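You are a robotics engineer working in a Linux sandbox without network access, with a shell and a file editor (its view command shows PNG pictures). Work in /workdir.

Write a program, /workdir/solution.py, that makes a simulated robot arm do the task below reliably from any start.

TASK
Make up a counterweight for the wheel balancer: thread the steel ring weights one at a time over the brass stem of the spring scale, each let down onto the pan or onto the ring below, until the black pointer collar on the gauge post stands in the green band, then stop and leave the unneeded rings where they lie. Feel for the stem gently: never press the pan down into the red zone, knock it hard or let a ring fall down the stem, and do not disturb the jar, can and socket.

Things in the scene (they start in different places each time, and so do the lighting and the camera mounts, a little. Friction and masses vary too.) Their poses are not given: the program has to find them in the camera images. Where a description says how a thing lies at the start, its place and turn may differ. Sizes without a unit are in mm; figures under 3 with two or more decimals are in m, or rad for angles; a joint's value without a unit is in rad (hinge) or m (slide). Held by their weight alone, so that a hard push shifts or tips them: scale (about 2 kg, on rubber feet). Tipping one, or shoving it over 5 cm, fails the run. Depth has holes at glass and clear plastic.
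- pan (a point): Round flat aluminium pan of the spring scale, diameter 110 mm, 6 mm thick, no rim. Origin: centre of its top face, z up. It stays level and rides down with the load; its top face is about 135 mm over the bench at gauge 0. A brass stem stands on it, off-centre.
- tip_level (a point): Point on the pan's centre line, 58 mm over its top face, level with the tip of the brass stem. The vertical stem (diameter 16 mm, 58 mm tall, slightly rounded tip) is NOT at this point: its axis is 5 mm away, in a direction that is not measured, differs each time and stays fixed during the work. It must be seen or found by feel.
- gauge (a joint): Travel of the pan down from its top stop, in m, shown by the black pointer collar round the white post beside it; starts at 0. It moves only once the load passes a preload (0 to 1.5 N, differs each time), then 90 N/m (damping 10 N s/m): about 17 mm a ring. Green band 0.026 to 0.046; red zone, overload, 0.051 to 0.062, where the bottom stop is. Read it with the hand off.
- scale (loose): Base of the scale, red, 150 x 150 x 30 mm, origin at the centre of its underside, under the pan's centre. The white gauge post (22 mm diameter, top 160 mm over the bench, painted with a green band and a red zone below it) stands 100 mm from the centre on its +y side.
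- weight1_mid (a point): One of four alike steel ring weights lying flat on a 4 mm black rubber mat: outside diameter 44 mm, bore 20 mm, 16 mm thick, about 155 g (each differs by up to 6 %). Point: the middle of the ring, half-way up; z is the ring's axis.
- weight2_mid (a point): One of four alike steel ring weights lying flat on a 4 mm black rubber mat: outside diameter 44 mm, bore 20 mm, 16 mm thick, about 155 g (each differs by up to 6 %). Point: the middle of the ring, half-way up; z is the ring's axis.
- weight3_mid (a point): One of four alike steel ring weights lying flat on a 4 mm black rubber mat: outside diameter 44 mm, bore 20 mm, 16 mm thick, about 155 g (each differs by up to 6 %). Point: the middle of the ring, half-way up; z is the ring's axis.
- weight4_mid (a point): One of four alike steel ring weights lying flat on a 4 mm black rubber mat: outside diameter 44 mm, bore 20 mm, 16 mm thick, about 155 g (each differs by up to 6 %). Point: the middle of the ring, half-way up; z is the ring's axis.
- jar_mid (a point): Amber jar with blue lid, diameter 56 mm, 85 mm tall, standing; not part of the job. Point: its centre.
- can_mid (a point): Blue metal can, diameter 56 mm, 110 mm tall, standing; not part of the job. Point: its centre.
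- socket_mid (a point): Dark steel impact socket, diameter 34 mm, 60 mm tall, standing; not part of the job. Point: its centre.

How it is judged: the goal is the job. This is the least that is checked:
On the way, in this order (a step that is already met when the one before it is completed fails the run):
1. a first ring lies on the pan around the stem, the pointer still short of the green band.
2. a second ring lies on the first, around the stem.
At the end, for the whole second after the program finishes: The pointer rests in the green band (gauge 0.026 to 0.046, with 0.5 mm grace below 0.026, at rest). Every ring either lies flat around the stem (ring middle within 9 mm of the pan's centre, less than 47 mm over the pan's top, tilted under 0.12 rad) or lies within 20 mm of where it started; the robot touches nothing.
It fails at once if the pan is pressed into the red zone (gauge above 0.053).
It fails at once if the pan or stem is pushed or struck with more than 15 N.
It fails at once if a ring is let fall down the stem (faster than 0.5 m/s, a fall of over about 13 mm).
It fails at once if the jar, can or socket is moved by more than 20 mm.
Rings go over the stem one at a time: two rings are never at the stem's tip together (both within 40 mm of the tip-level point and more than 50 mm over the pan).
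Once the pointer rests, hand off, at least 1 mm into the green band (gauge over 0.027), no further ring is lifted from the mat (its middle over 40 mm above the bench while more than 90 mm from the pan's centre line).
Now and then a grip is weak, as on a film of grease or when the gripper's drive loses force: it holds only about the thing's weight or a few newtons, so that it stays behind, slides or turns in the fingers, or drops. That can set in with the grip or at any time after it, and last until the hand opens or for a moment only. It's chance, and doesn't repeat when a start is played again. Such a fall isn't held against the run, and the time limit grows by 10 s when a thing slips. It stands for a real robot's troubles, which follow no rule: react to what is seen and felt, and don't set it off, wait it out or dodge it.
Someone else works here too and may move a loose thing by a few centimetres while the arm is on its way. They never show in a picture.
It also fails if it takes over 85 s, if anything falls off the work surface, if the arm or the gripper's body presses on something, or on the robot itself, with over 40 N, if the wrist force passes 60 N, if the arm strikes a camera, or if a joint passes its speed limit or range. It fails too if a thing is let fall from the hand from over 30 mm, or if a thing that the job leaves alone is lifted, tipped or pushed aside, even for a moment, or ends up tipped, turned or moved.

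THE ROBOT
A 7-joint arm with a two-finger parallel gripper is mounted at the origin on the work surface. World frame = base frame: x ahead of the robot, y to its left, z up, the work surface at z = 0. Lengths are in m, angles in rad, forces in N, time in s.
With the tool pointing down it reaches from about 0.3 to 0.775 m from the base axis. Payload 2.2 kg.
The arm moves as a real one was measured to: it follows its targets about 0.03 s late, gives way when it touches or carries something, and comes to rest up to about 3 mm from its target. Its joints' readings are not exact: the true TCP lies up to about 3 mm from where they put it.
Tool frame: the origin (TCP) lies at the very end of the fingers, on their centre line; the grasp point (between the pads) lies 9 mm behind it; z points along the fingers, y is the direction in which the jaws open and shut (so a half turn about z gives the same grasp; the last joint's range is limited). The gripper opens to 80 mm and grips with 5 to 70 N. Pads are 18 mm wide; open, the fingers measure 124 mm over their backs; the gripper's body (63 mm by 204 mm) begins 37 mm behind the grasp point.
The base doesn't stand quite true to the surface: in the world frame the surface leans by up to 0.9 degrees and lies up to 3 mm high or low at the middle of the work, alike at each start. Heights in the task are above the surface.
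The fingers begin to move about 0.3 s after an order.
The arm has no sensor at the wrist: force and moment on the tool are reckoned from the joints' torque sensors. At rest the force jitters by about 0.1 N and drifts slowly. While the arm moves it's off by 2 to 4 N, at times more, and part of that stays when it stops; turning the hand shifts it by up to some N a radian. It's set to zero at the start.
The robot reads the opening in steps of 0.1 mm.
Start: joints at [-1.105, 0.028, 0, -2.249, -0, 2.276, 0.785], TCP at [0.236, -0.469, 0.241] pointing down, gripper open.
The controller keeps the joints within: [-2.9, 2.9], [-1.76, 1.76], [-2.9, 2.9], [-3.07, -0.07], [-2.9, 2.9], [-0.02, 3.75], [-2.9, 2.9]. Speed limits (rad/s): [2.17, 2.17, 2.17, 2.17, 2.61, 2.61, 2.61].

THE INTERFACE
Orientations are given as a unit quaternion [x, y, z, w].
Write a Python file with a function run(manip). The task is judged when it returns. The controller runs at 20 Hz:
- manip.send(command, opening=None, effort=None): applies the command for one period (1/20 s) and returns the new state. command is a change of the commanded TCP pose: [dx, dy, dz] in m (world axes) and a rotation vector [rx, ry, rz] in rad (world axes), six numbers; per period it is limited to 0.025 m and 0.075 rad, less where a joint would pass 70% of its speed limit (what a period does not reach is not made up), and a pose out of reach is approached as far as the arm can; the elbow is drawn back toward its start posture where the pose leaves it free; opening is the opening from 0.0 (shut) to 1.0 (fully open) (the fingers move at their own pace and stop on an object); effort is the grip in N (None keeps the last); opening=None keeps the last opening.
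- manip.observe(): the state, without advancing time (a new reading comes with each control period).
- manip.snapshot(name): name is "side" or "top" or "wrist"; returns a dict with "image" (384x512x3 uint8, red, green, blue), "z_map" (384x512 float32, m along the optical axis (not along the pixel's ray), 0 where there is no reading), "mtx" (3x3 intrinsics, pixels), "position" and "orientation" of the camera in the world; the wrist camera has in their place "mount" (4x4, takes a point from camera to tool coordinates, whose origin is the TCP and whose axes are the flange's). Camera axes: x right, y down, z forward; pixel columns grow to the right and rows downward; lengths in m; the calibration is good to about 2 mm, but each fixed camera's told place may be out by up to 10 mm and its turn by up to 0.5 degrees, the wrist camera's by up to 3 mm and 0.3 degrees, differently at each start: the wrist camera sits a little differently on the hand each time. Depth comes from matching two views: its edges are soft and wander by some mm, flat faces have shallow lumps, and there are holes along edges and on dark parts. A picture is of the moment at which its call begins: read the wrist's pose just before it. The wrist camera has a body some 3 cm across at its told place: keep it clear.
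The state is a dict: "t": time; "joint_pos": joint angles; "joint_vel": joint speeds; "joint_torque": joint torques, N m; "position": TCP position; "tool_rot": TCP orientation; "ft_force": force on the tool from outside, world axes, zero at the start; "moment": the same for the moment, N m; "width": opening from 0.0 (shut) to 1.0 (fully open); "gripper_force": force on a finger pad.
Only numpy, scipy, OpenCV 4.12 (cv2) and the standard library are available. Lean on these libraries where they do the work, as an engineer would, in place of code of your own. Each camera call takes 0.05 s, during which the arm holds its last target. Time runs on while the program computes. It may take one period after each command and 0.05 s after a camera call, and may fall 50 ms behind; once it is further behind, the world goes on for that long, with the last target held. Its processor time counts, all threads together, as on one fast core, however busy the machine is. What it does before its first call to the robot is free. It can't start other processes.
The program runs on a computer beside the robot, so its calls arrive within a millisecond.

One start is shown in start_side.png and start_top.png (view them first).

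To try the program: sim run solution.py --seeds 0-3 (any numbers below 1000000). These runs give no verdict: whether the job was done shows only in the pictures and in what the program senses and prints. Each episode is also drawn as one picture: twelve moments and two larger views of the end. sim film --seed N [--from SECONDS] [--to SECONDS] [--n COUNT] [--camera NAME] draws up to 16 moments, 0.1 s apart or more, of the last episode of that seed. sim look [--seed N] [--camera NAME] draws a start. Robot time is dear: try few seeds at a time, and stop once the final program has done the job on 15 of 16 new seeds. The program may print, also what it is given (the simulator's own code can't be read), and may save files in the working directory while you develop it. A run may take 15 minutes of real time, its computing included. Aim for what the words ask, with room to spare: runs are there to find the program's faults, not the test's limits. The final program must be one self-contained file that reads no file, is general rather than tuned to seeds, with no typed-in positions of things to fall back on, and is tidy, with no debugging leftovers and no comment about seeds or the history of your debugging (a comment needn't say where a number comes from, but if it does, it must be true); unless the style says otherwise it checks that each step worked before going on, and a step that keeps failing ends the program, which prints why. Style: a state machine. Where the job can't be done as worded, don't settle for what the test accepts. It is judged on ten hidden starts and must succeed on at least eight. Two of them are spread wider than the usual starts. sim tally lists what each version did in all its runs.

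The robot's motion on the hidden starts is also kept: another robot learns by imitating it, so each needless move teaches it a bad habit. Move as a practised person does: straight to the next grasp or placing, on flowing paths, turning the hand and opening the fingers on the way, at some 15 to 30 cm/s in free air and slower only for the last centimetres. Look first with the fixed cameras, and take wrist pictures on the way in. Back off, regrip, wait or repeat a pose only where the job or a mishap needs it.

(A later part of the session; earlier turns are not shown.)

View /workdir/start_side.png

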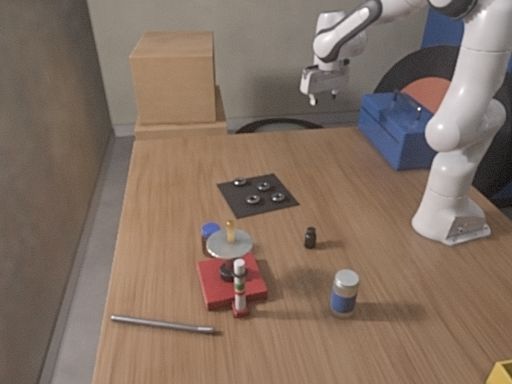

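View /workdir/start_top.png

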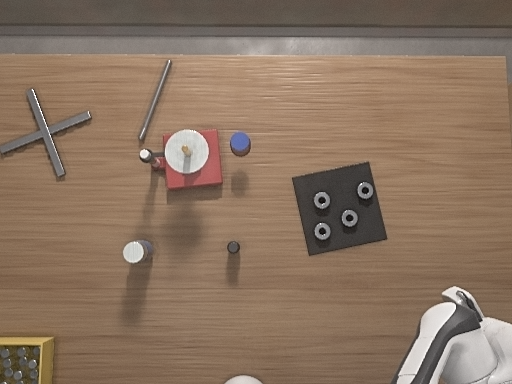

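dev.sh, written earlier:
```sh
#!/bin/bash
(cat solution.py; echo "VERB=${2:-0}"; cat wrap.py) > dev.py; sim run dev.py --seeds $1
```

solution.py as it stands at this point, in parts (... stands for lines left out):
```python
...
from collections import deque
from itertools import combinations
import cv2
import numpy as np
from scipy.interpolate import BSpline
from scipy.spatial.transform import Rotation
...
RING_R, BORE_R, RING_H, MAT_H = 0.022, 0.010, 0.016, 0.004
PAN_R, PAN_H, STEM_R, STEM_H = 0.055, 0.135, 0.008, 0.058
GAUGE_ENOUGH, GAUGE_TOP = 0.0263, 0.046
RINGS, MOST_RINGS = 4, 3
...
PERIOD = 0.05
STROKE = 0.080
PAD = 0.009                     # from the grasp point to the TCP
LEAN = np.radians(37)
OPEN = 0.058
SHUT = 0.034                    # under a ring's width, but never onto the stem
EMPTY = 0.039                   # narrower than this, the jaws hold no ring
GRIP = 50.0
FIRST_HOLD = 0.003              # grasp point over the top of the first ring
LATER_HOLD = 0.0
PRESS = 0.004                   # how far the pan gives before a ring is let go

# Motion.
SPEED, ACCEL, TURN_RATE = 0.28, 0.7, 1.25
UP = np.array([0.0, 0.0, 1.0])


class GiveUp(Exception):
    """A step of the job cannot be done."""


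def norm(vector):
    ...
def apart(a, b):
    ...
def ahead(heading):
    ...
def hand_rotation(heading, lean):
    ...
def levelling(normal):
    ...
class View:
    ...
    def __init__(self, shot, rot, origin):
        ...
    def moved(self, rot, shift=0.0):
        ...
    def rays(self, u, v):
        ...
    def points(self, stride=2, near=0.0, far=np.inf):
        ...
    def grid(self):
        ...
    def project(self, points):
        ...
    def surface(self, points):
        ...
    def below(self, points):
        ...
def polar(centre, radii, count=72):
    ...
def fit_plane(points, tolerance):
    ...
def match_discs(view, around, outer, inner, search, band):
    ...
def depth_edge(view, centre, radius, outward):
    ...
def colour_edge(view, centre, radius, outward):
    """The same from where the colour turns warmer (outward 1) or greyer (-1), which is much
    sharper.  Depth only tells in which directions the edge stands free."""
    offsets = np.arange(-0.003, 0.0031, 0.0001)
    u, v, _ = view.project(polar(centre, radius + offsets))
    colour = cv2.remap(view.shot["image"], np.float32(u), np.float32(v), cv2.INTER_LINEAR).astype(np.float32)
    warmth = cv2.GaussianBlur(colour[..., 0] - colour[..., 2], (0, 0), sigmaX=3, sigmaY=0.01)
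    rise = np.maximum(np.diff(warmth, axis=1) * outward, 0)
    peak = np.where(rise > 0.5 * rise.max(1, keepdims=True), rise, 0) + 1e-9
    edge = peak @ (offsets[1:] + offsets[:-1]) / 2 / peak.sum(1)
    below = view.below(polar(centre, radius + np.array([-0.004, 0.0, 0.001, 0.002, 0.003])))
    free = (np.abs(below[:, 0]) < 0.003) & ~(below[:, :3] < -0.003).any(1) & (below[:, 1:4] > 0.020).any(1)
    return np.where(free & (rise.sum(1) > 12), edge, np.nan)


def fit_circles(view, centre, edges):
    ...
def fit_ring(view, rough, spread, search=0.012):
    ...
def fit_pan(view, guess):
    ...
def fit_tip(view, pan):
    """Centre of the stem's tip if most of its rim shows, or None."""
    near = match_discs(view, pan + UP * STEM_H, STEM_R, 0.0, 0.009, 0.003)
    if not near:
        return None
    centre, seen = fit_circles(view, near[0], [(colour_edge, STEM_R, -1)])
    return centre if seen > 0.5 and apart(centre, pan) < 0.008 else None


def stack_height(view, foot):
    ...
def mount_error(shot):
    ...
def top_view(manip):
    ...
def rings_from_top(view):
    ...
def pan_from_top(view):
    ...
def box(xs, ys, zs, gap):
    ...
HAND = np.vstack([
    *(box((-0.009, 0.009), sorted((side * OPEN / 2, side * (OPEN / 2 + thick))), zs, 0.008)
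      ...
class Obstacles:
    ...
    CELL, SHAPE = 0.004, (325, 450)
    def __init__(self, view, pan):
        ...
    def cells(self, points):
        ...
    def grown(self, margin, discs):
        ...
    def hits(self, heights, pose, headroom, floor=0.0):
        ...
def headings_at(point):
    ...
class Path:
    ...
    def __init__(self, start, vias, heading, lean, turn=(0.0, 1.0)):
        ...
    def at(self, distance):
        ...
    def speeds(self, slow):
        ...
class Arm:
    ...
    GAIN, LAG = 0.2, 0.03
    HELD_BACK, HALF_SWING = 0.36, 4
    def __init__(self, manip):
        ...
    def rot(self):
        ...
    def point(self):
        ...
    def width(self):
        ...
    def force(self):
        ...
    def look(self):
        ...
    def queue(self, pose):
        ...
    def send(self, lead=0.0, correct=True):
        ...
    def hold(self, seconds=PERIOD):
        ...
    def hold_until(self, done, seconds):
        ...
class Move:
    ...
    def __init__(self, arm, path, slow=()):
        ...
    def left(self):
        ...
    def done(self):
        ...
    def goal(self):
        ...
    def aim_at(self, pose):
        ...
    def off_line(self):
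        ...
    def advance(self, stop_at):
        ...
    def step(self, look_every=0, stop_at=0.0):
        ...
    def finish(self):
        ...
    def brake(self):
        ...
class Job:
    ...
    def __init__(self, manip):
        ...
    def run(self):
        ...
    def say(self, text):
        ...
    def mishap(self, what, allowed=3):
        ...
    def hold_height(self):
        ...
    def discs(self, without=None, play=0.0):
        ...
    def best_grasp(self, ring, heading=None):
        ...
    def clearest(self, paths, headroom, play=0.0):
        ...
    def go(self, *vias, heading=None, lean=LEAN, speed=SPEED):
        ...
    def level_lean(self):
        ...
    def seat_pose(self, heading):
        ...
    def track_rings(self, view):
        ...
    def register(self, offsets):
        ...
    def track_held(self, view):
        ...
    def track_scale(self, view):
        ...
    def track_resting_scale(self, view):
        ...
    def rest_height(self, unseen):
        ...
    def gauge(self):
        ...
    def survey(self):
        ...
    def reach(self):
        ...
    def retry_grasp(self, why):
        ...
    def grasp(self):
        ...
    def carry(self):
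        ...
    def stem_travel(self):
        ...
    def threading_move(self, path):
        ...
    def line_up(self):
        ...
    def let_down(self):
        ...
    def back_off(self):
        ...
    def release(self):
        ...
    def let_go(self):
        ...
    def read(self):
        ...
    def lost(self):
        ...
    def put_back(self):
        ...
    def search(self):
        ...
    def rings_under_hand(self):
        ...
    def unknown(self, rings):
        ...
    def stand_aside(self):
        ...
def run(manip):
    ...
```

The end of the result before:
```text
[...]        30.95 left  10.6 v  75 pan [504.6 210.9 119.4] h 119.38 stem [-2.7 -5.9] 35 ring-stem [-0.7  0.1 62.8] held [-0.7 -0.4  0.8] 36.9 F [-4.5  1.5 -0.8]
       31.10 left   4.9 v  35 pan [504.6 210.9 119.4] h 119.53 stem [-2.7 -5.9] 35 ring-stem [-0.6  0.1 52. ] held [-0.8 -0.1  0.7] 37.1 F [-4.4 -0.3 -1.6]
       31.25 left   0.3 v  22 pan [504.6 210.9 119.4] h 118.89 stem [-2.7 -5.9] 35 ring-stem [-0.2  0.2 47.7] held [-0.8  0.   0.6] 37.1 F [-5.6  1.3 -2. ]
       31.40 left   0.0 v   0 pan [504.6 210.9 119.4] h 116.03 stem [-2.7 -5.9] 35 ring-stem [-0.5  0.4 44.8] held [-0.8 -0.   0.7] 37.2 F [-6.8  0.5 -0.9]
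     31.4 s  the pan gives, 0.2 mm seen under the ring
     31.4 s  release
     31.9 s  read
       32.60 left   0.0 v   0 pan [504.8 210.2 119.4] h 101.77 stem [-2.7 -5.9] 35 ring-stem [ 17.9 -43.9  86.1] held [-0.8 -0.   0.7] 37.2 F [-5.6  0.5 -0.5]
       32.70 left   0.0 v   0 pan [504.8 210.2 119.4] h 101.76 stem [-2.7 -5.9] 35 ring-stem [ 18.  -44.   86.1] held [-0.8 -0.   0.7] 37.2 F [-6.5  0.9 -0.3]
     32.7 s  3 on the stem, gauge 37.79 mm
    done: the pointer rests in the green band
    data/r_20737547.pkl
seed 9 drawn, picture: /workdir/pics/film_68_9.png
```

```bash
cd /workdir; cat > t8.py <<'E'
exec(open('t1.py').read().split('for f in')[0]);import cv2,sys
f=sys.argv[1];fr=sum([pickle.load(open(g,'rb')) for g in sorted(glob.glob(f+'.*'))],[])
a=S.Arm(M({'s':fr[0]['s'],'wrist':fr[0]}));ims=[]
pan=np.array([float(sys.argv[2]),float(sys.argv[3]),.13])
for d in fr[1:]:
    if d['n']!='wrist':continue
    a.manip=M({'s':d['s'],'wrist':d});v=a.look()
    if S.apart(a.point,pan)>.15: continue
    p=S.fit_pan(v,pan)
    if not p: continue
    near=S.match_discs(v,p[0]+S.UP*.058,.008,0,.009,.003)
    if not near: continue
    c,seen=S.fit_circles(v,near[0],[(S.colour_edge,.008,-1)]);e=S.colour_edge(v,c,.008,-1)
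    c2,s2=S.fit_circles(v,near[0],[(S.depth_edge,.008,1)])
    if seen<.3: continue
    print('%.2f'%d['s']['t'],(a.point-c)*1e3,'tip',c[:2]*1e3,'seen %.2f swell %.2f sd %.2f'%(seen,np.nanmean(e)*1e3,np.nanstd(e)*1e3),'depth',c2[:2]*1e3,'%.2f'%s2)
    if d['s']['t']>float(sys.argv[4]):
        u,w,_=v.project(c);im=cv2.resize(cv2.getRectSubPix(d['image'],(100,100),(float(u),float(w))),None,fx=4,fy=4,interpolation=cv2.INTER_CUBIC)[...,::-1].copy()
        for k in np.nonzero(np.isfinite(e))[0]:
            x,y,_=v.project(S.polar(c,[.008+e[k]])[k,0]);cv2.circle(im,(int((x-u+50)*4),int((y-w+50)*4)),1,(0,255,0),-1)
        cv2.putText(im,'%.2f'%d['s']['t'],(5,20),0,.6,(0,255,255),2);ims.append(im)
ims=(ims+[ims[0]*0]*12)[:12]
cv2.imwrite('m0.png',np.vstack([np.hstack(ims[i:i+4]) for i in (0,4,8)]))
E
python3 t8.py data/r_20737547.pkl .505 .211 27.6
```

View /workdir/m0.png

```text
10.20 [  7.53 -92.88  46.37] tip [502.58 206.03] seen 0.72 swell -0.38 sd 0.23 depth [502.6  204.06] 0.90
10.40 [  4.91 -58.14  59.76] tip [502.47 205.55] seen 0.79 swell -0.42 sd 0.20 depth [502.4  204.65] 0.94
10.80 [ 0.03 -4.77 53.78] tip [502.54 205.3 ] seen 0.53 swell -0.77 sd 0.10 depth [502.49 205.22] 0.62
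11.00 [ 1.2  -1.49 38.48] tip [502.41 205.16] seen 0.61 swell -0.73 sd 0.12 depth [502.67 205.53] 0.65
11.20 [ 1.13 -0.6  25.25] tip [502.34 204.71] seen 0.60 swell -1.11 sd 0.25 depth [502.29 205.75] 0.71
11.35 [ 1.68 -0.47 18.35] tip [501.7  205.12] seen 0.61 swell -0.49 sd 0.45 depth [502.23 205.56] 0.82
11.50 [ 1.21 -0.52 12.25] tip [501.92 205.34] seen 0.74 swell -0.74 sd 0.22 depth [501.86 205.72] 1.00
11.80 [ 0.76 -0.45 -9.1 ] tip [502.21 205.31] seen 0.35 swell -0.16 sd 0.18 depth [501.71 205.59] 1.00
11.95 [  1.13  -0.47 -20.74] tip [501.88 205.36] seen 0.76 swell -0.34 sd 0.32 depth [501.75 205.55] 0.83
12.10 [  1.16  -0.43 -31.14] tip [501.88 205.36] seen 0.71 swell -0.37 sd 0.27 depth [501.72 205.44] 0.75
12.25 [  1.21  -0.53 -37.67] tip [501.82 205.45] seen 0.68 swell -0.41 sd 0.18 depth [501.71 205.46] 0.69
12.40 [  1.17  -0.53 -38.26] tip [501.84 205.45] seen 0.67 swell -0.39 sd 0.17 depth [501.6  205.51] 0.69
13.75 [ 17.65 -43.97  31.78] tip [502.56 204.81] seen 0.79 swell -0.39 sd 0.13 depth [502.84 204.58] 1.00
13.85 [ 17.72 -44.56  32.26] tip [502.58 204.92] seen 0.78 swell -0.42 sd 0.10 depth [502.6 204.6] 1.00
18.70 [ 22.42 -98.19  47.69] tip [502.54 206.15] seen 0.71 swell -0.49 sd 0.21 depth [503.05 204.36] 0.72
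18.90 [ 14.41 -62.56  56.85] tip [502.4  205.75] seen 0.76 swell -0.43 sd 0.16 depth [502.53 204.76] 0.94
19.10 [  7.17 -29.4   59.36] tip [502.13 206.04] seen 0.43 swell -0.53 sd 0.07 depth [502.97 204.2 ] 0.40
19.30 [ 0.76 -5.48 52.51] tip [502.33 205.24] seen 0.50 swell -0.61 sd 0.15 depth [502.28 205.16] 0.54
19.50 [ 0.7  -0.78 38.03] tip [501.99 205.12] seen 0.62 swell -0.41 sd 0.14 depth [502.39 205.52] 0.75
19.70 [ 2.3  -0.51 23.62] tip [500.81 204.88] seen 0.61 swell -0.01 sd 0.52 depth [502.35 205.49] 0.79
19.85 [ 1.72  0.09 16.48] tip [501.09 205.04] seen 0.65 swell -0.01 sd 0.47 depth [502.02 205.61] 0.97
20.00 [ 0.64  0.47 10.44] tip [501.61 204.77] seen 0.76 swell -0.31 sd 0.33 depth [501.85 205.45] 0.99
20.30 [-0.74  0.24 -9.51] tip [502.56 205.09] seen 0.40 swell 0.10 sd 0.24 depth [501.82 205.43] 0.94
20.45 [  0.07  -0.13 -19.91] tip [501.87 205.46] seen 0.74 swell -0.35 sd 0.34 depth [501.74 205.47] 0.81
20.60 [  0.26  -0.03 -24.84] tip [501.88 205.45] seen 0.72 swell -0.35 sd 0.25 depth [501.76 205.48] 0.76
20.75 [  0.2    0.02 -24.8 ] tip [501.85 205.44] seen 0.71 swell -0.35 sd 0.26 depth [501.75 205.45] 0.75
22.05 [ 17.81 -44.14  44.91] tip [502.47 205.16] seen 0.78 swell -0.42 sd 0.09 depth [502.9  204.91] 1.00
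22.15 [ 17.96 -44.63  45.26] tip [502.46 205.18] seen 0.76 swell -0.45 sd 0.09 depth [502.66 204.66] 0.99
27.30 [  22.31 -133.65   41.71] tip [502.52 206.32] seen 0.57 swell -0.30 sd 0.46 depth [502.92 204.2 ] 0.97
27.50 [ 16.02 -90.18  52.65] tip [502.5  206.14] seen 0.71 swell -0.45 sd 0.11 depth [502.78 204.18] 0.99
27.70 [ 12.99 -55.51  58.3 ] tip [502.38 206.11] seen 0.76 swell -0.46 sd 0.14 depth [502.29 204.97] 1.00
28.10 [ 4.31 -2.81 50.02] tip [501.75 205.3 ] seen 0.44 swell -0.12 sd 0.13 depth [501.71 205.72] 0.46
28.30 [ 5.19 -1.06 34.35] tip [501.72 205.38] seen 0.46 swell -0.13 sd 0.12 depth [502.49 205.66] 0.53
28.50 [ 5.65 -0.38 21.52] tip [501.33 205.49] seen 0.44 swell 0.14 sd 0.11 depth [502.2  205.71] 0.53
29.60 [ 22.89 -44.18  51.43] tip [502.59 205.26] seen 0.78 swell -0.47 sd 0.11 depth [502.69 204.94] 1.00
29.70 [ 22.79 -43.59  51.31] tip [502.57 205.27] seen 0.76 swell -0.48 sd 0.12 depth [502.67 204.68] 1.00
29.90 [ 18.74 -34.23  51.96] tip [502.14 205.98] seen 0.78 swell -0.49 sd 0.15 depth [502.7  205.32] 1.00
30.30 [ 0.34 -0.46 42.79] tip [501.82 205.22] seen 0.64 swell -0.32 sd 0.16 depth [502.41 205.48] 0.75
30.50 [ 1.4  -0.15 27.7 ] tip [500.83 205.28] seen 0.65 swell 0.40 sd 0.49 depth [502.29 205.56] 0.88
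30.65 [ 1.63 -0.17 17.97] tip [500.93 205.05] seen 0.64 swell 0.12 sd 0.55 depth [502.03 205.63] 0.96
30.80 [ 0.93  0.23 13.47] tip [501.34 204.99] seen 0.72 swell -0.20 sd 0.56 depth [501.86 205.61] 1.00
30.95 [-0.84  0.32  5.87] tip [502.39 205.02] seen 0.54 swell -0.21 sd 0.26 depth [501.84 205.64] 1.00
31.10 [-1.3   0.03 -5.04] tip [502.54 205.32] seen 0.39 swell 0.13 sd 0.49 depth [501.89 205.56] 1.00
31.25 [-1.03  0.35 -8.77] tip [502.51 205.1 ] seen 0.39 swell 0.17 sd 0.46 depth [501.83 205.55] 0.93
31.40 [-0.78  0.17 -8.75] tip [502.15 205.39] seen 0.38 swell -0.19 sd 0.25 depth [501.73 205.59] 0.90
```

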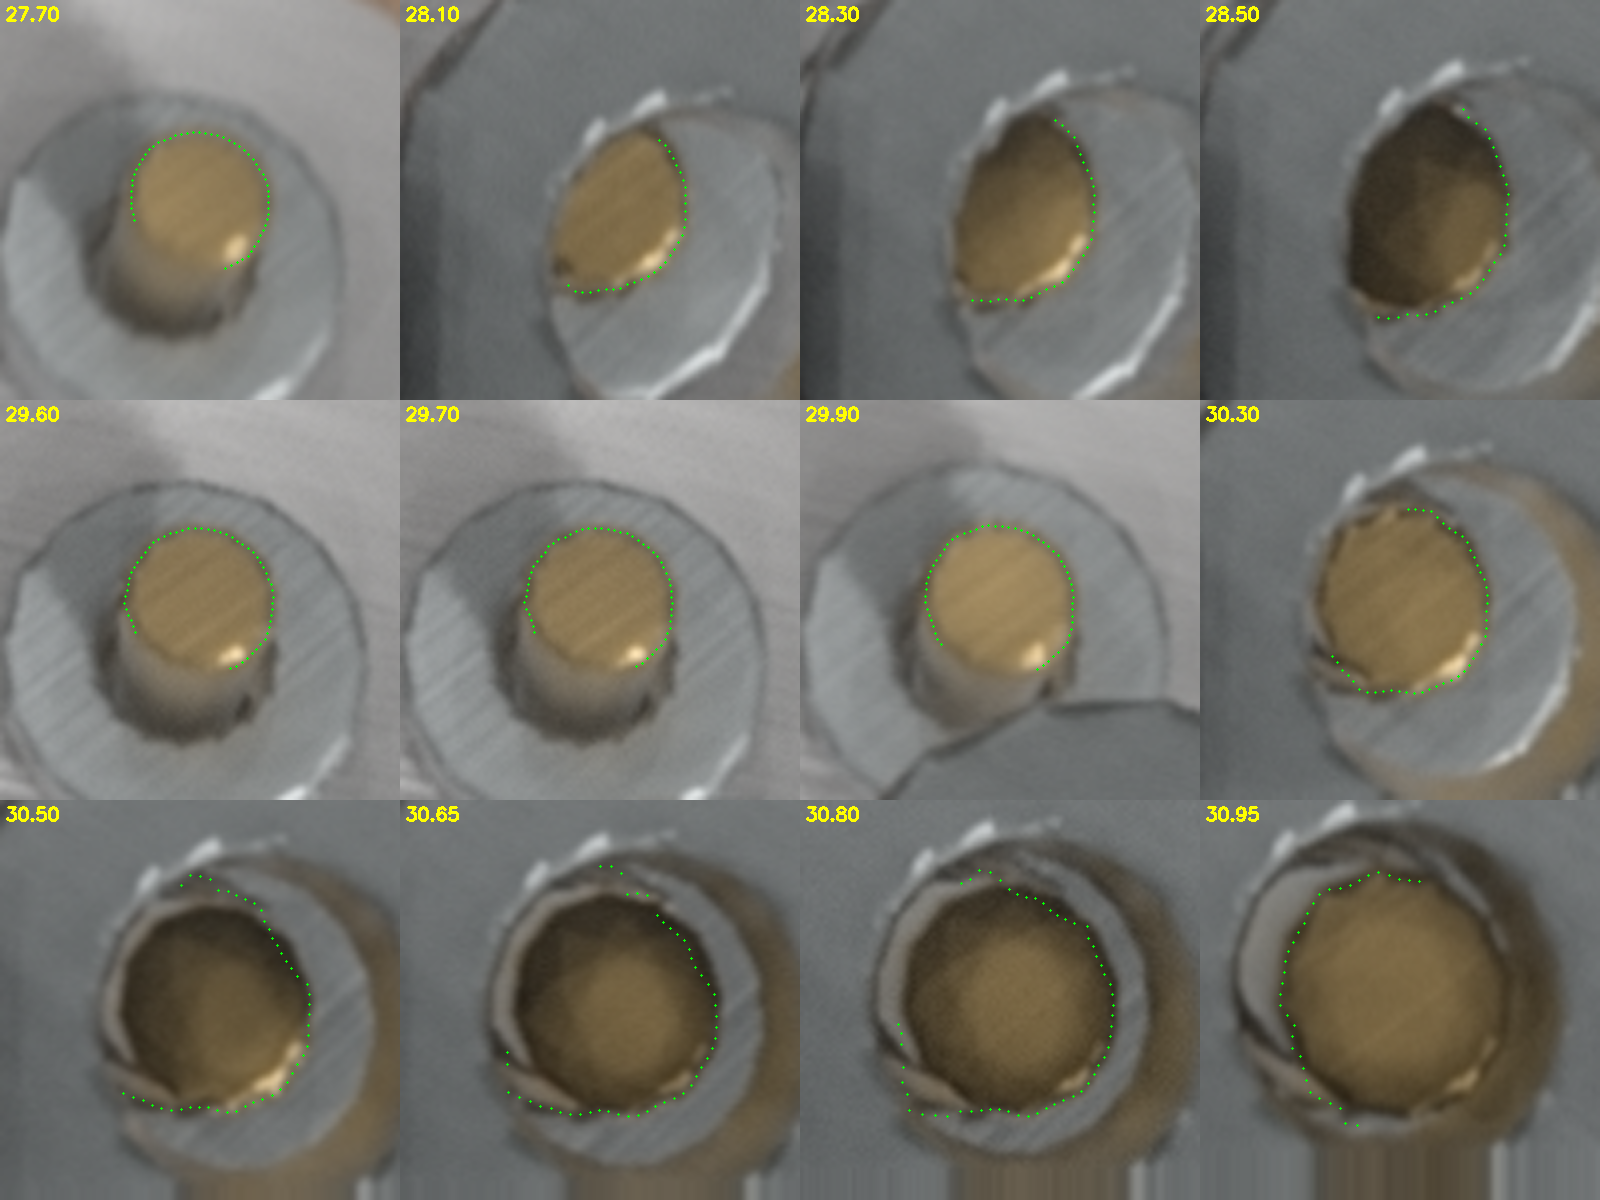

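```bash
cd /workdir; python3 - <<'E'
exec(open('ed.py').read())
rep("[(colour_edge, STEM_R, -1)]","[(depth_edge, STEM_R, 1)]")
rep("seen > 0.5 and apart","seen > 0.6 and apart")
rep('''    """The same from where the colour turns warmer (outward 1) or greyer (-1), which is much
    sharper.  Depth only tells in which directions the edge stands free."""
    offsets = np.arange(-0.003, 0.0031, 0.0001)
''','''    """The same for a grey face over the red base or the wooden bench, from colour, which stays
    sharp at a deep step.  Depth only tells in which directions the edge stands free."""
    offsets = np.arange(-0.003, 0.0031, 0.0001) * outward
''')
rep("np.diff(warmth, axis=1) * outward","np.diff(warmth, axis=1)")
rep("np.array([-0.004, 0.0, 0.001, 0.002, 0.003])","outward * np.array([-0.004, 0.0, 0.001, 0.002])")
rep("below[:, 1:4]","below[:, 1:]")
save()
E
rm data/r_*; sed -n '/^class Job/,$p' solution.py; python3 -m pyflakes solution.py; awk 'length>120' solution.py
```

```text
class Job:
    """The state machine: each state is a method that returns the next one."""

    def __init__(self, manip):
        self.manip = manip
        self.arm = Arm(manip)
        self.obstacles = None
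        self.registered = False     # whether the top camera's error has been taken out
        self.spares = []            # upper faces of the rings that lie where they started
        self.strays = []            # and of those that have been dropped or put down
        self.ring = None            # the ring in work, where it was picked up
        self.held = None            # its upper face's centre and normal in tool axes
        self.pan = None             # the pan's top face, at rest
        self.stem = np.zeros(3)     # the stem's foot, from the pan's centre
        self.stem_sights = []
        self.from_above = {}        # the pan's height by its count of rings, seen while threading
        self.from_behind = {}       # and seen with the hand drawn back
        self.placed = 0
        self.move = None
        self.mishaps = {}

    def run(self):
        state = self.survey
        while state:
            self.say(state.__name__)
            state = state()

    def say(self, text):
        print(f"{self.arm.state['t']:5.1f} s  {text}")

    def mishap(self, what, allowed=3):
        self.say(what)
        self.mishaps[what] = self.mishaps.get(what, 0) + 1
        if self.mishaps[what] > allowed:
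            raise GiveUp(f"{what}, {allowed + 1} times")

    # Planning helpers.

    def hold_height(self):
        return LATER_HOLD if self.placed else FIRST_HOLD

    def discs(self, without=None, play=0.0):
        """The pan, stem, stack and loose rings as obstacles; play allows for the scale being shifted."""
        foot = self.pan + self.stem
        return [(self.pan, PAN_R + play), (foot + UP * STEM_H, STEM_R + play),
                (foot + UP * RING_H * self.placed, RING_R + play),
                *((ring, RING_R) for ring in self.spares + self.strays if ring is not without)]

    def best_grasp(self, ring, heading=None):
        """(cost, pose) of the grasp with most room, near the arm's best heading or a given one."""
        best, lowest, highest = headings_at(ring)
        best = best if heading is None else heading
        maps = [(price, self.obstacles.grown(margin, self.discs(ring)))
                for margin, price in ((0.0, 20.0), (0.004, 3.0), (0.012, 1.0), (0.024, 0.4))]
        options = []
        for turned in np.r_[best, np.arange(lowest, highest, 0.13)]:
            pose = np.r_[ring + UP * self.hold_height(), turned, LEAN]
            cost = sum(price for price, heights in maps if self.obstacles.hits(heights, pose, 0.004, ring[2] - 0.007))
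            options.append((cost + abs(turned - best), pose))
        return min(options, key=lambda option: option[0])

    def clearest(self, paths, headroom, play=0.0):
        """The first of the paths that keeps clear between its ends, else the one that does best."""
        heights = self.obstacles.grown(0.036, self.discs(play=play))
        tried = []
        for path in paths:
            first, last = path.poses[0], path.poses[-1]
            between = [pose for pose in path.poses[::8] if min(apart(pose, first), apart(pose, last)) > 0.02]
            tried.append((sum(self.obstacles.hits(heights, pose, headroom) for pose in between), path))
            if not tried[-1][0]:
                break
        return min(tried, key=lambda option: option[0])[1]

    def go(self, *vias, heading=None, lean=LEAN, speed=SPEED):
        pose = self.arm.pose
        return Move(self.arm, Path(pose, vias, pose[3] if heading is None else heading, lean), [(np.inf, 0, speed)])

    def level_lean(self):
        """The lean at which the held ring is level."""
        normal = self.held[1]
        return np.arctan2(normal[0], -normal[2])

    def seat_pose(self, heading):
        """The hand pose that has the held ring on the stack, the pan giving a little."""
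        lean = self.level_lean()
        face = self.pan + self.stem + UP * (RING_H * (self.placed + 1) - PRESS)
        return np.r_[face - hand_rotation(heading, lean) @ self.held[0], heading, lean]

    # Perception helpers.

    def track_rings(self, view):
        """Update the rings from a wrist picture; returns the normal of the one in work, if it shows."""
        found = match_discs(view, self.ring, RING_R, BORE_R, 0.15, 0.008)
        known = [self.ring, *self.spares, *self.strays]
        pairs = sorted((apart(a, b), i, j) for i, a in enumerate(known) for j, b in enumerate(found))
        matched = {}
        for distance, i, j in pairs:
            if distance < 0.06 and i not in matched and j not in matched.values():
                matched[i] = j
        if len(matched) > 1 and not self.registered:
            self.register([(found[j] - known[i])[:2] for i, j in matched.items()])
        for i, j in matched.items():
            known[i][:2] = found[j][:2]
        if self.placed + len(known) < RINGS:        # the arm hid one from the top camera
            self.spares += [ring for ring in found if min(apart(ring, other) for other in known) > 0.04][:1]
        fit = fit_ring(view, self.ring, 0.012) if 0 in matched else None
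        if fit is None:
            return None
        self.ring[:] = fit[0]
        return fit[1]

    def register(self, offsets):
        """Shift all that the top camera saw by the offset that two rings agree on."""
        gap, offset = min(((norm(a - b), (a + b) / 2) for a, b in combinations(offsets, 2)), key=lambda pair: pair[0])
        if gap < 0.008:
            self.registered = True
            self.obstacles.corner += offset
            for point in (self.ring, *self.spares, *([] if self.stem_sights else [self.pan])):
                point[:2] += offset

    def track_held(self, view):
        """Measure the ring in the hand; False if it has turned too far to be threaded."""
        arm = self.arm
        expected = arm.point + arm.rot @ self.held[0]
        fit = fit_ring(view, expected, 0.004, search=0) or fit_ring(view, expected, 0.02)
        if fit is None:
            return False
        self.held = (fit[0] - arm.point) @ arm.rot, fit[1] @ arm.rot
        return abs(self.level_lean() - LEAN) < 0.16 and abs(self.held[1][1]) < 0.1

    def track_scale(self, view):
        """Update the scale's place from a wrist picture; returns the pan's present height."""
        fit = fit_pan(view, self.pan)
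        if fit is None:
            return None
        pan, rim_seen = fit
        moved = apart(pan, self.pan) > 0.003
        if moved or rim_seen > 0.5:
            self.pan[:2] = pan[:2]
        if moved:
            del self.stem_sights[:-1]
        tip = fit_tip(view, pan)
        if tip is not None:
            self.stem_sights.append((tip - self.pan) * [1, 1, 0])
            self.stem = np.mean(self.stem_sights[-2:], 0)
        return pan[2]

    def track_resting_scale(self, view):
        """As track_scale, and note the pan's height unless something has pushed it down."""
        height = self.track_scale(view)
        if height is None or height < self.rest_height(0.0) - 0.0015:
            return False
        self.pan[2] = self.from_above[self.placed] = height
        return True

    def rest_height(self, unseen):
        return self.from_above.get(self.placed, self.from_behind.get(self.placed, unseen))

    def gauge(self):
        """The pan's travel.  The pan with one ring is seen from both sides, which tells how they differ."""
        zero = self.from_above.get(0, PAN_H)
        if 1 in self.from_above:
            zero += np.clip(self.from_behind[1] - self.from_above[1], -0.0007, 0.0007)
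        return zero - self.from_behind[self.placed]

    # The states.

    def survey(self):
        view = top_view(self.manip)
        self.pan = pan_from_top(view)
        self.spares = [ring for ring in rings_from_top(view) if ring[2] < 0.03][:RINGS]
        self.obstacles = Obstacles(view, self.pan)
        if len(self.spares) < 2:
            raise GiveUp("the top camera shows too few rings")
        return self.reach

    def reach(self):
        """Choose a ring and bring the open fingers down around it, watching it on the way."""
        arm = self.arm
        pool = self.strays or self.spares
        if not pool:
            raise GiveUp("no ring is left")
        grasps = [self.best_grasp(ring) for ring in pool]
        choice = int(np.argmin([cost + 2 * apart(pose, self.pan) for cost, pose in grasps]))
        cost, grasp = grasps[choice]
        if cost >= 20:
            raise GiveUp("there is no room to grasp a ring")
        self.ring, goal = pool.pop(choice), grasp[:3]
        if apart(arm.pose, goal) < 0.06:
            over = np.r_[goal[:2], max(arm.pose[2], goal[2] + 0.05)]
            path = Path(arm.pose, [over, goal + UP * 0.03, goal], *grasp[3:], turn=(0, 0.5))
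        else:
            paths = (Path(arm.pose, [goal + UP * height, goal + UP * 0.04, goal], *grasp[3:], turn=(0, 0.8))
                     for height in (0.14, 0.18, 0.22, 0.26, 0.32))
            path = self.clearest(paths, headroom=0.012)
        move = Move(arm, path, slow=[(0.11, 0, 0.17), (0.02, 0, 0.07)])
        arm.opening = OPEN
        gate, seen_at, misses, force = 0.026, np.inf, 0, arm.force
        planned = self.ring.copy()
        while not move.done:
            ready = move.left < gate - 0.001 or (seen_at < 0.075 and move.off_line() < 0.003)
            view = move.step(4 if 0.008 < move.left < 0.15 else 0, 0.0 if ready else gate)
            if move.left > gate:
                force = arm.force
            elif arm.force[2] - force[2] > 12:
                return self.retry_grasp("the fingers landed on something")
            normal = self.track_rings(view) if view else None
            if normal is not None:
                seen_at, misses = move.left, 0
                if move.left < gate - 0.001 and apart(self.ring, grasp) > 0.005:
                    return self.retry_grasp("the ring moved under the hand")
                if apart(self.ring, planned) > 0.008:
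                    planned, grasp = self.ring.copy(), self.best_grasp(self.ring, grasp[3])[1]
                pitch = np.clip(np.arcsin(normal @ ahead(grasp[3])), -0.1, 0.35)
                lean = LEAN - pitch if abs(pitch) > 0.05 else LEAN
                grasp = np.r_[self.ring + UP * self.hold_height(), grasp[3], lean]
                move.aim_at(grasp)
            elif view and move.left < 0.06:
                seen_at, misses = np.inf, misses + 1
                if misses > 2:
                    return self.retry_grasp("the ring is not where it was seen")
            if move.left < 0.008:
                arm.opening = SHUT          # the fingers take a moment to start
        return self.grasp

    def retry_grasp(self, why):
        self.mishap(why)
        return self.search

    def grasp(self):
        arm = self.arm
        arm.hold_until(lambda: arm.state["gripper_force"] > 0.6 * GRIP or arm.width < EMPTY, 0.9)
        if not EMPTY < arm.width < 2 * RING_R + 0.003:
            return self.retry_grasp("the fingers did not close on the ring")
        self.held = (self.ring - arm.point) @ arm.rot, UP @ hand_rotation(0.0, LEAN)
        return self.carry

    def carry(self):
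        """Lift the ring, check how it sits, and set off for the stem."""
        arm = self.arm
        start, heading = arm.pose[:3], headings_at(self.pan)[0]
        self.pan[2] = self.rest_height(PAN_H)
        seat = self.seat_pose(heading)
        entry = seat[:3] + UP * self.stem_travel()
        over = entry + UP * 0.044
        bearing = np.arctan2(over[1] - start[1], over[0] - start[0])
        before = over - 0.08 * ahead(np.clip(bearing, heading - 0.5, heading + 0.5))
        paths = (Path(arm.pose, [start + UP * rise, before, over, entry + UP * 0.010, seat[:3]],
                      *seat[3:], turn=(0.05, 0.65)) for rise in (0.08, 0.12, 0.16, 0.20, 0.25))
        self.move = self.threading_move(self.clearest(paths, headroom=0.022, play=0.025))
        checked = False
        while self.move.left > self.stem_travel() + 0.17 or not checked:
            view = self.move.step(1 if self.move.travelled > 0.02 and not checked else 0)
            if arm.width < EMPTY:
                return self.lost
            if view:
                checked = True
                if not self.track_held(view):
                    return self.put_back
        return self.line_up

    def stem_travel(self):
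        """How far the ring goes down from the stem's tip to its seat."""
        return STEM_H - RING_H * self.placed + PRESS

    def threading_move(self, path):
        tip = self.stem_travel()
        return Move(self.arm, path, slow=[(tip + 0.12, 0, 0.17), (tip + 0.035, 0, 0.075),
                                          (tip + 0.003, tip - 0.009, 0.04), (0.008, 0, 0.035)])

    def line_up(self):
        """Follow the scale in the wrist pictures until the bore is about to meet the stem's tip."""
        arm, move = self.arm, self.move
        tip = self.stem_travel()
        gate, seen_at, misses, waited = tip + 0.003, np.inf, 0, 0
        while move.left > gate - 0.0005:
            over_tip = max(arm.point[2] - move.goal[2] - tip, 0.0)
            ready = seen_at < gate + 0.02 and self.stem_sights and move.off_line() < 0.0008 + 0.08 * over_tip
            view = move.step(4, 0.0 if ready else gate)
            waited += move.speed < 0.001
            if arm.width < EMPTY:
                return self.lost
            if waited > 25:
                return self.back_off
            if view:
                misses = 0 if self.track_held(view) else misses + 1
                if misses > 1:
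                    return self.put_back
                seen_at = move.left if not misses and self.track_resting_scale(view) else np.inf
                if not misses:
                    move.aim_at(self.seat_pose(move.goal[3]))
        return self.let_down

    def let_down(self):
        """Lower the ring over the stem until it lies on the stack and the pan gives under it."""
        arm, move = self.arm, self.move
        force, misses, waited = arm.force, 0, 0
        while misses < 2 and waited < 15 and norm(arm.force - force) < 10:
            view = move.step(3)
            waited += move.done
            if arm.width < EMPTY:
                return self.lost
            if not view:
                continue
            height = self.track_scale(view) if self.track_held(view) else None
            if height is None:
                misses += 1
                continue
            face, sunk, misses = arm.point + arm.rot @ self.held[0], self.pan[2] - height, 0
            gap = face[2] - height - RING_H * (self.placed + 1)
            if gap < 0.005 and sunk > 0.001:
                self.say(f"the pan gives, {gap * 1000:.1f} mm seen under the ring")
                move.brake()
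                return self.release
            if gap >= 0.005 and (sunk > 0.003 or apart(face, self.pan + self.stem) > 0.004):
                break
            seat = self.seat_pose(move.goal[3])
            threaded = move.left < self.stem_travel() - 0.004
            move.aim_at(np.r_[move.goal[:2] if threaded else seat[:2], seat[2], move.goal[3:]])
        return self.back_off

    def back_off(self):
        """The ring has not gone down the stem: lift it clear, look again and come back."""
        self.mishap("the ring did not go down the stem", allowed=4)
        arm = self.arm
        heading = arm.pose[3]
        tip = self.pan[2] + STEM_H + RING_H + 0.006
        clear = np.r_[arm.pose[:2], max(tip, arm.pose[2] + 0.002)]
        self.move = self.go(clear, clear + UP * 0.025, clear + UP * 0.03 - 0.05 * ahead(heading),
                            lean=arm.pose[4], speed=0.15)
        while not self.move.done:
            self.move.step()
            if arm.width < EMPTY:
                return self.lost
        arm.hold(0.15)
        view = arm.look()
        if not self.track_held(view):
            return self.put_back
        self.track_resting_scale(view)
        seat = self.seat_pose(heading)
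        entry = seat[:3] + UP * self.stem_travel()
        self.move = self.threading_move(Path(arm.pose, [entry + UP * 0.04, entry + UP * 0.010, seat[:3]],
                                             *seat[3:], turn=(0, 0.3)))
        return self.line_up

    def release(self):
        self.let_go()
        self.ring = None
        return self.read

    def let_go(self):
        arm = self.arm
        arm.opening = OPEN
        if not arm.hold_until(lambda: arm.width > 2 * RING_R + 0.004, 1.5):
            raise GiveUp("the fingers do not open")

    def read(self):
        """Draw back, count the rings on the stem and read the gauge from the pan's height."""
        arm = self.arm
        vantage = self.pan + self.stem + UP * (STEM_H + 0.03) - 0.05 * ahead(arm.pose[3])
        self.go(np.r_[arm.pose[:2], max(arm.pose[2], (arm.pose[2] + vantage[2]) / 2)], vantage).finish()
        heights = []
        for _ in range(12):
            view = arm.look()
            height = self.track_scale(view)
            if height is not None:
                heights.append(height)
                if len(heights) > 1 and abs(heights[-1] - heights[-2]) < 0.00015:
                    break
            arm.hold()
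        else:
            raise GiveUp("the pan cannot be seen at rest")
        self.pan[2] = np.mean(heights[-2:])
        count = stack_height(view, self.pan + self.stem)
        if count != self.placed + 1:
            self.say("the ring is not on the stack")
            return self.search
        self.placed = count
        self.from_behind[count] = self.pan[2]
        gauge = self.gauge()
        self.say(f"{count} on the stem, gauge {gauge * 1000:.2f} mm")
        if gauge < GAUGE_ENOUGH and count < MOST_RINGS:
            return self.reach
        if not GAUGE_ENOUGH <= gauge <= GAUGE_TOP:
            raise GiveUp("the pointer is outside the green band")
        return None

    def lost(self):
        """The ring has left the fingers."""
        self.mishap("the ring slipped from the fingers")
        self.arm.opening = OPEN
        self.move.brake()
        self.let_go()
        return self.read if apart(self.arm.pose, self.pan) < PAN_R else self.search

    def put_back(self):
        """The ring has turned in the fingers: lay it down where it came from."""
        self.mishap("the ring turned in the fingers")
        arm = self.arm
        self.move.brake()
        heading = self.best_grasp(self.ring)[1][3]
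        lean = np.clip(self.level_lean(), 0.1, LEAN + 0.15)
        rot = hand_rotation(heading, lean)
        sag = RING_R * norm((rot @ self.held[1])[:2])
        goal = self.ring + UP * (sag + 0.001) - rot @ self.held[0]
        vias = [goal + UP * 0.03, goal]
        if apart(arm.pose, goal) > 0.03:
            top = arm.pose[2] + 0.03
            if apart(arm.pose, self.pan) < 0.1:
                top = max(top, self.pan[2] + STEM_H + 0.07)
            vias = [np.r_[arm.pose[:2], top], np.r_[goal[:2], top], *vias]
        self.move = Move(arm, Path(arm.pose, vias, heading, lean, turn=(0.1, 0.8)), slow=[(0.02, 0, 0.05)])
        force = arm.force
        while not self.move.done:
            self.move.step()
            if arm.width < EMPTY:
                return self.lost
            if self.move.left > 0.02:
                force = arm.force
            elif arm.force[2] - force[2] > 8:
                break
        self.let_go()
        return self.search

    def search(self):
        """Find the ring in work again: under the hand first, then from the top camera."""
        arm = self.arm
        arm.opening = OPEN
        pose = arm.pose
        if apart(pose, self.pan) > PAN_R + 0.01 or pose[2] < self.pan[2] + STEM_H:
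            rise = np.r_[pose[:2], max(pose[2] + 0.04, 0.15)]
            self.go(rise, rise - 0.07 * ahead(pose[3])).finish()
        for attempt in range(3):
            if attempt == 2:
                self.stand_aside()
            self.strays = self.unknown(self.rings_under_hand()) or self.unknown(rings_from_top(top_view(self.manip)))
            if self.strays:
                return self.reach
            arm.hold(0.4)
        raise GiveUp("the ring cannot be found lying flat")

    def rings_under_hand(self):
        view = self.arm.look()
        self.pan[2] = self.track_scale(view) or self.pan[2]
        rings = []
        for height in np.arange(RING_H + 0.002, self.arm.pose[2] - 0.01, 0.008):
            around = np.r_[(self.arm.pose[:3] + 0.08 * ahead(self.arm.pose[3]))[:2], height]
            for rough in match_discs(view, around, RING_R, BORE_R, 0.18, 0.007):
                fit = None if any(norm(rough - ring) < 0.02 for ring in rings) else fit_ring(view, rough, 0.012)
                if fit:
                    rings.append(fit[0])
        return rings

    def unknown(self, rings):
        return [ring for ring in rings if all(apart(ring, spare) > 0.025 for spare in self.spares)]

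    def stand_aside(self):
        """Swing the arm out of the top camera's view of where it is now."""
        pose = self.arm.pose
        bearing = np.arctan2(pose[1], pose[0])
        aside = 0.48 * ahead(min(bearing - 0.7, -0.9)) + UP * 0.28
        self.go(np.r_[pose[:2], 0.28], aside, heading=headings_at(aside)[0]).finish()


def run(manip):
    cv2.setNumThreads(1)
    try:
        Job(manip).run()
        print("done: the pointer rests in the green band")
    except GiveUp as reason:
        print(f"gave up: {reason}")
```

```bash
cd /workdir; python3 - <<'E'
exec(open('ed.py').read())
cut("    def reach(self):","    def carry(self):",'''    def choose(self):
        """Pick the ring to fetch, a dropped one first, and plan the way to it."""
        arm = self.arm
        pool = self.strays or self.spares
        if not pool:
            raise GiveUp("no ring is left")
        grasps = [self.best_grasp(ring) for ring in pool]
        choice = int(np.argmin([cost + 2 * apart(pose, self.pan) + 10 * max(norm(pose[:2]) - 0.68, 0.0)
                                for cost, pose in grasps]))
        cost, grasp = grasps[choice]
        if cost >= COLLISION_COST:
            raise GiveUp("there is no room to grasp a ring")
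        self.ring, goal = pool.pop(choice), grasp[:3]
        if apart(arm.pose, goal) < 0.06:
            over = np.r_[goal[:2], max(arm.pose[2], goal[2] + 0.05)]
            path = Path(arm.pose, [over, goal + UP * 0.03, goal], *grasp[3:], turn=(0, 0.5))
        else:
            paths = (Path(arm.pose, [goal + UP * height, goal + UP * 0.04, goal], *grasp[3:], turn=(0, 0.8))
                     for height in (0.14, 0.18, 0.22, 0.26, 0.32))
            path = self.clearest(paths, headroom=0.012)
        self.move = Move(arm, path, slow=[(0.11, 0, 0.17), (0.02, 0, 0.07)])
        return self.reach

    def reach(self):
        """Bring the open fingers down around the ring, watching it on the way."""
        arm, move = self.arm, self.move
        arm.opening = OPEN
        gate, seen_at, waited = 0.026, np.inf, 0
        planned, force = self.ring.copy(), arm.force
        while not move.done:
            committed = move.left < gate - 0.001
            ready = committed or (seen_at < 0.075 and move.off_line() < 0.003)
            view = move.step(4 if 0.008 < move.left < 0.15 else 0, 0.0 if ready else gate)
            waited += move.speed < 0.001
            if waited > 18:
                return self.retry_grasp("the hand did not get over the ring")
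            if not committed:
                force = arm.force
            elif arm.force[2] - force[2] > 12:
                return self.retry_grasp("the fingers landed on something")
            if move.left < 0.008:
                arm.opening = SHUT          # the fingers take a moment to start
            if not view:
                continue
            normal = self.track_rings(view)
            seen_at = np.inf if normal is None else move.left
            if normal is None:
                continue
            if committed and apart(self.ring, move.goal) > 0.005:
                return self.retry_grasp("the ring moved under the hand")
            heading = move.goal[3]
            if apart(self.ring, planned) > 0.008:
                planned, heading = self.ring.copy(), self.best_grasp(self.ring, heading)[1][3]
            pitch = np.clip(np.arcsin(normal @ ahead(heading)), -0.1, 0.35)
            lean = LEAN - pitch if abs(pitch) > 0.05 else LEAN
            move.aim_at(np.r_[self.ring + UP * self.hold_height(), heading, lean])
        return self.grasp

    def grasp(self):
        """Check that the fingers have closed firmly on something as wide as a ring."""
        arm = self.arm
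        arm.opening = SHUT
        firm = arm.hold_until(lambda: arm.state["gripper_force"] > 0.6 * GRIP or arm.width < EMPTY, 0.7)
        if not EMPTY < arm.width < 2 * RING_R + 0.003:
            return self.retry_grasp("the fingers did not close on the ring")
        if not firm:
            self.mishap("the grip is weak")
            self.let_go()
            return self.grasp
        self.held = (self.ring - arm.point) @ arm.rot, UP @ hand_rotation(0.0, LEAN)
        return self.carry

''')
s=s.replace("return self.reach\n","return self.choose\n")
rep("(0.02, 0, 0.07)])\n        return self.choose","(0.02, 0, 0.07)])\n        return self.reach")
rep("((0.0, 20.0),","((0.0, COLLISION_COST),")
rep("UP = np.array","COLLISION_COST = 20.0           # of a grasp; turning the hand by a radian costs 1\nUP = np.array")
rep("# Motion.\nSPEED, ACCEL, TURN_RATE = 0.28, 0.7, 1.25\n","# Motion.\nSPEED, ACCEL, TURN_RATE = 0.28, 0.7, 1.25       # m/s, m/s^2, rad/s\n")
# move helpers up
def take(a,b):
    global s
    i=s.index(a);j=s.index(b,i);t=s[i:j];s=s[:i]+s[j:];return t
h=take("    def stem_travel(self):","    def line_up(self):")
h+=take("    def let_go(self):","    def read(self):")
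sa=take("    def stand_aside(self):","\ndef run(manip)")
h+=sa+"\n"
rep("    # Perception helpers.\n",h+"    # Perception helpers.\n")
p=take("    def rings_under_hand(self):","    def unknown(self")
take("    def unknown(self","\ndef run(manip)")
p+='''    def rings_from_above(self):
        shift = np.zeros(3) if self.top_error is None else np.r_[self.top_error, 0.0]
        return [ring + shift for ring in rings_from_top(top_view(self.manip))]

    def out_of_place(self, rings):
        return [ring for ring in rings
                if all(apart(ring, spare) > 0.025 or ring[2] > spare[2] + 0.008 for spare in self.spares)]

'''
rep("    def rest_height(self",p+"    def rest_height(self")
rep("self.unknown(self.rings_under_hand()) or self.unknown(rings_from_top(top_view(self.manip)))","self.out_of_place(self.rings_under_hand()) or self.out_of_place(self.rings_from_above())")
rep("self.registered = False     # whether the top camera's error has been taken out","self.top_error = None       # what the top camera's places are out by, once known")
rep("not self.registered","self.top_error is None")
rep("self.registered = True","self.top_error = offset")
rep("    # Planning helpers.\n",'''    def retry_grasp(self, why):
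        self.mishap(why)
        return self.search

    # Planning and motion helpers.
''')
rep("""        arm = self.arm
        arm.opening = OPEN
        pose = arm.pose
""","""        arm = self.arm
        self.let_go()
        pose = arm.pose
""")
rep("    def survey(self):\n",'    def survey(self):\n        """Find the scale, the rings and the obstacles with the top camera."""\n')
rep("    def release(self):\n",'    def release(self):\n        """Open the fingers; the pan takes the ring down with it."""\n')
rep("    def rings_under_hand(self):\n",'    def rings_under_hand(self):\n        """Upper faces of the rings that the wrist camera shows, at any height."""\n')
rep("    def rest_height(self, unseen):\n",'    def rest_height(self, unseen):\n        """The pan\'s height under the rings now on the stem."""\n')
s=s.replace("lying flat\")\n\n\n\ndef run","lying flat\")\n\n\ndef run")
save()
E
tail -32 solution.py; awk 'length>120' solution.py; python3 -c "import solution"; for s in 1 110 112 116; do ./dev.sh $s | grep -v -E ' s  (survey|grasp|carry|release|read|choose|reach|line_up|let_down)$'; done
```

```text
            if self.move.left > 0.02:
                force = arm.force
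            elif arm.force[2] - force[2] > 8:
                break
        self.let_go()
        return self.search

    def search(self):
        """Find the ring in work again: under the hand first, then from the top camera."""
        arm = self.arm
        self.let_go()
        pose = arm.pose
        if apart(pose, self.pan) > PAN_R + 0.01 or pose[2] < self.pan[2] + STEM_H:
            rise = np.r_[pose[:2], max(pose[2] + 0.04, 0.15)]
            self.go(rise, rise - 0.07 * ahead(pose[3])).finish()
        for attempt in range(3):
            if attempt == 2:
                self.stand_aside()
            self.strays = self.out_of_place(self.rings_under_hand()) or self.out_of_place(self.rings_from_above())
            if self.strays:
                return self.choose
            arm.hold(0.4)
        raise GiveUp("the ring cannot be found lying flat")


def run(manip):
    cv2.setNumThreads(1)
    try:
        Job(manip).run()
        print("done: the pointer rests in the green band")
    except GiveUp as reason:
        print(f"gave up: {reason}")
seed 1: ran (31.4 s)
  peaks (forces smoothed over 0.04 s; joint_speed as a share of its limit): {'wrist_N': 3.94, 'joint_speed': 0.67}
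  printed:
      8.4 s  the pan gives, 0.4 mm seen under the ring
      9.8 s  1 on the stem, gauge 1.16 mm
     18.9 s  the pan gives, 0.3 mm seen under the ring
     20.4 s  2 on the stem, gauge 18.21 mm
     28.6 s  the pan gives, 0.5 mm seen under the ring
     29.9 s  3 on the stem, gauge 35.71 mm
    done: the pointer rests in the green band
    data/r_20893821.pkl
seed 1 drawn, picture: /workdir/pics/film_69_1.png
1 run
seed 110: ran (27.4 s)
  peaks (forces smoothed over 0.04 s; joint_speed as a share of its limit): {'wrist_N': 4.05, 'joint_speed': 0.6}
  printed:
      8.1 s  the pan gives, 0.3 mm seen under the ring
      9.6 s  1 on the stem, gauge 5.70 mm
     16.6 s  the pan gives, 0.3 mm seen under the ring
     17.9 s  2 on the stem, gauge 22.33 mm
     24.6 s  the pan gives, 0.3 mm seen under the ring
     25.9 s  3 on the stem, gauge 39.33 mm
    done: the pointer rests in the green band
    data/r_20955816.pkl
seed 110 drawn, picture: /workdir/pics/film_70_110.png
1 run
seed 112: ran (18.3 s)
  peaks (forces smoothed over 0.04 s; joint_speed as a share of its limit): {'wrist_N': 4.11, 'joint_speed': 0.61}
  printed:
      7.8 s  the pan gives, 0.2 mm seen under the ring
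      9.3 s  1 on the stem, gauge 15.96 mm
     15.4 s  the pan gives, 0.2 mm seen under the ring
     16.9 s  2 on the stem, gauge 33.55 mm
    done: the pointer rests in the green band
    data/r_21013736.pkl
seed 112 drawn, picture: /workdir/pics/film_71_112.png
1 run
seed 116: ran (28.55 s)
  peaks (forces smoothed over 0.04 s; joint_speed as a share of its limit): {'wrist_N': 3.94, 'joint_speed': 0.69}
  printed:
      8.0 s  the pan gives, 0.2 mm seen under the ring
      9.4 s  1 on the stem, gauge 4.28 mm
     16.6 s  the pan gives, 0.2 mm seen under the ring
     17.9 s  2 on the stem, gauge 21.39 mm
     25.8 s  the pan gives, 0.2 mm seen under the ring
     27.1 s  3 on the stem, gauge 38.51 mm
    done: the pointer rests in the green band
    data/r_21098898.pkl
seed 116 drawn, picture: /workdir/pics/film_72_116.png
1 run
```

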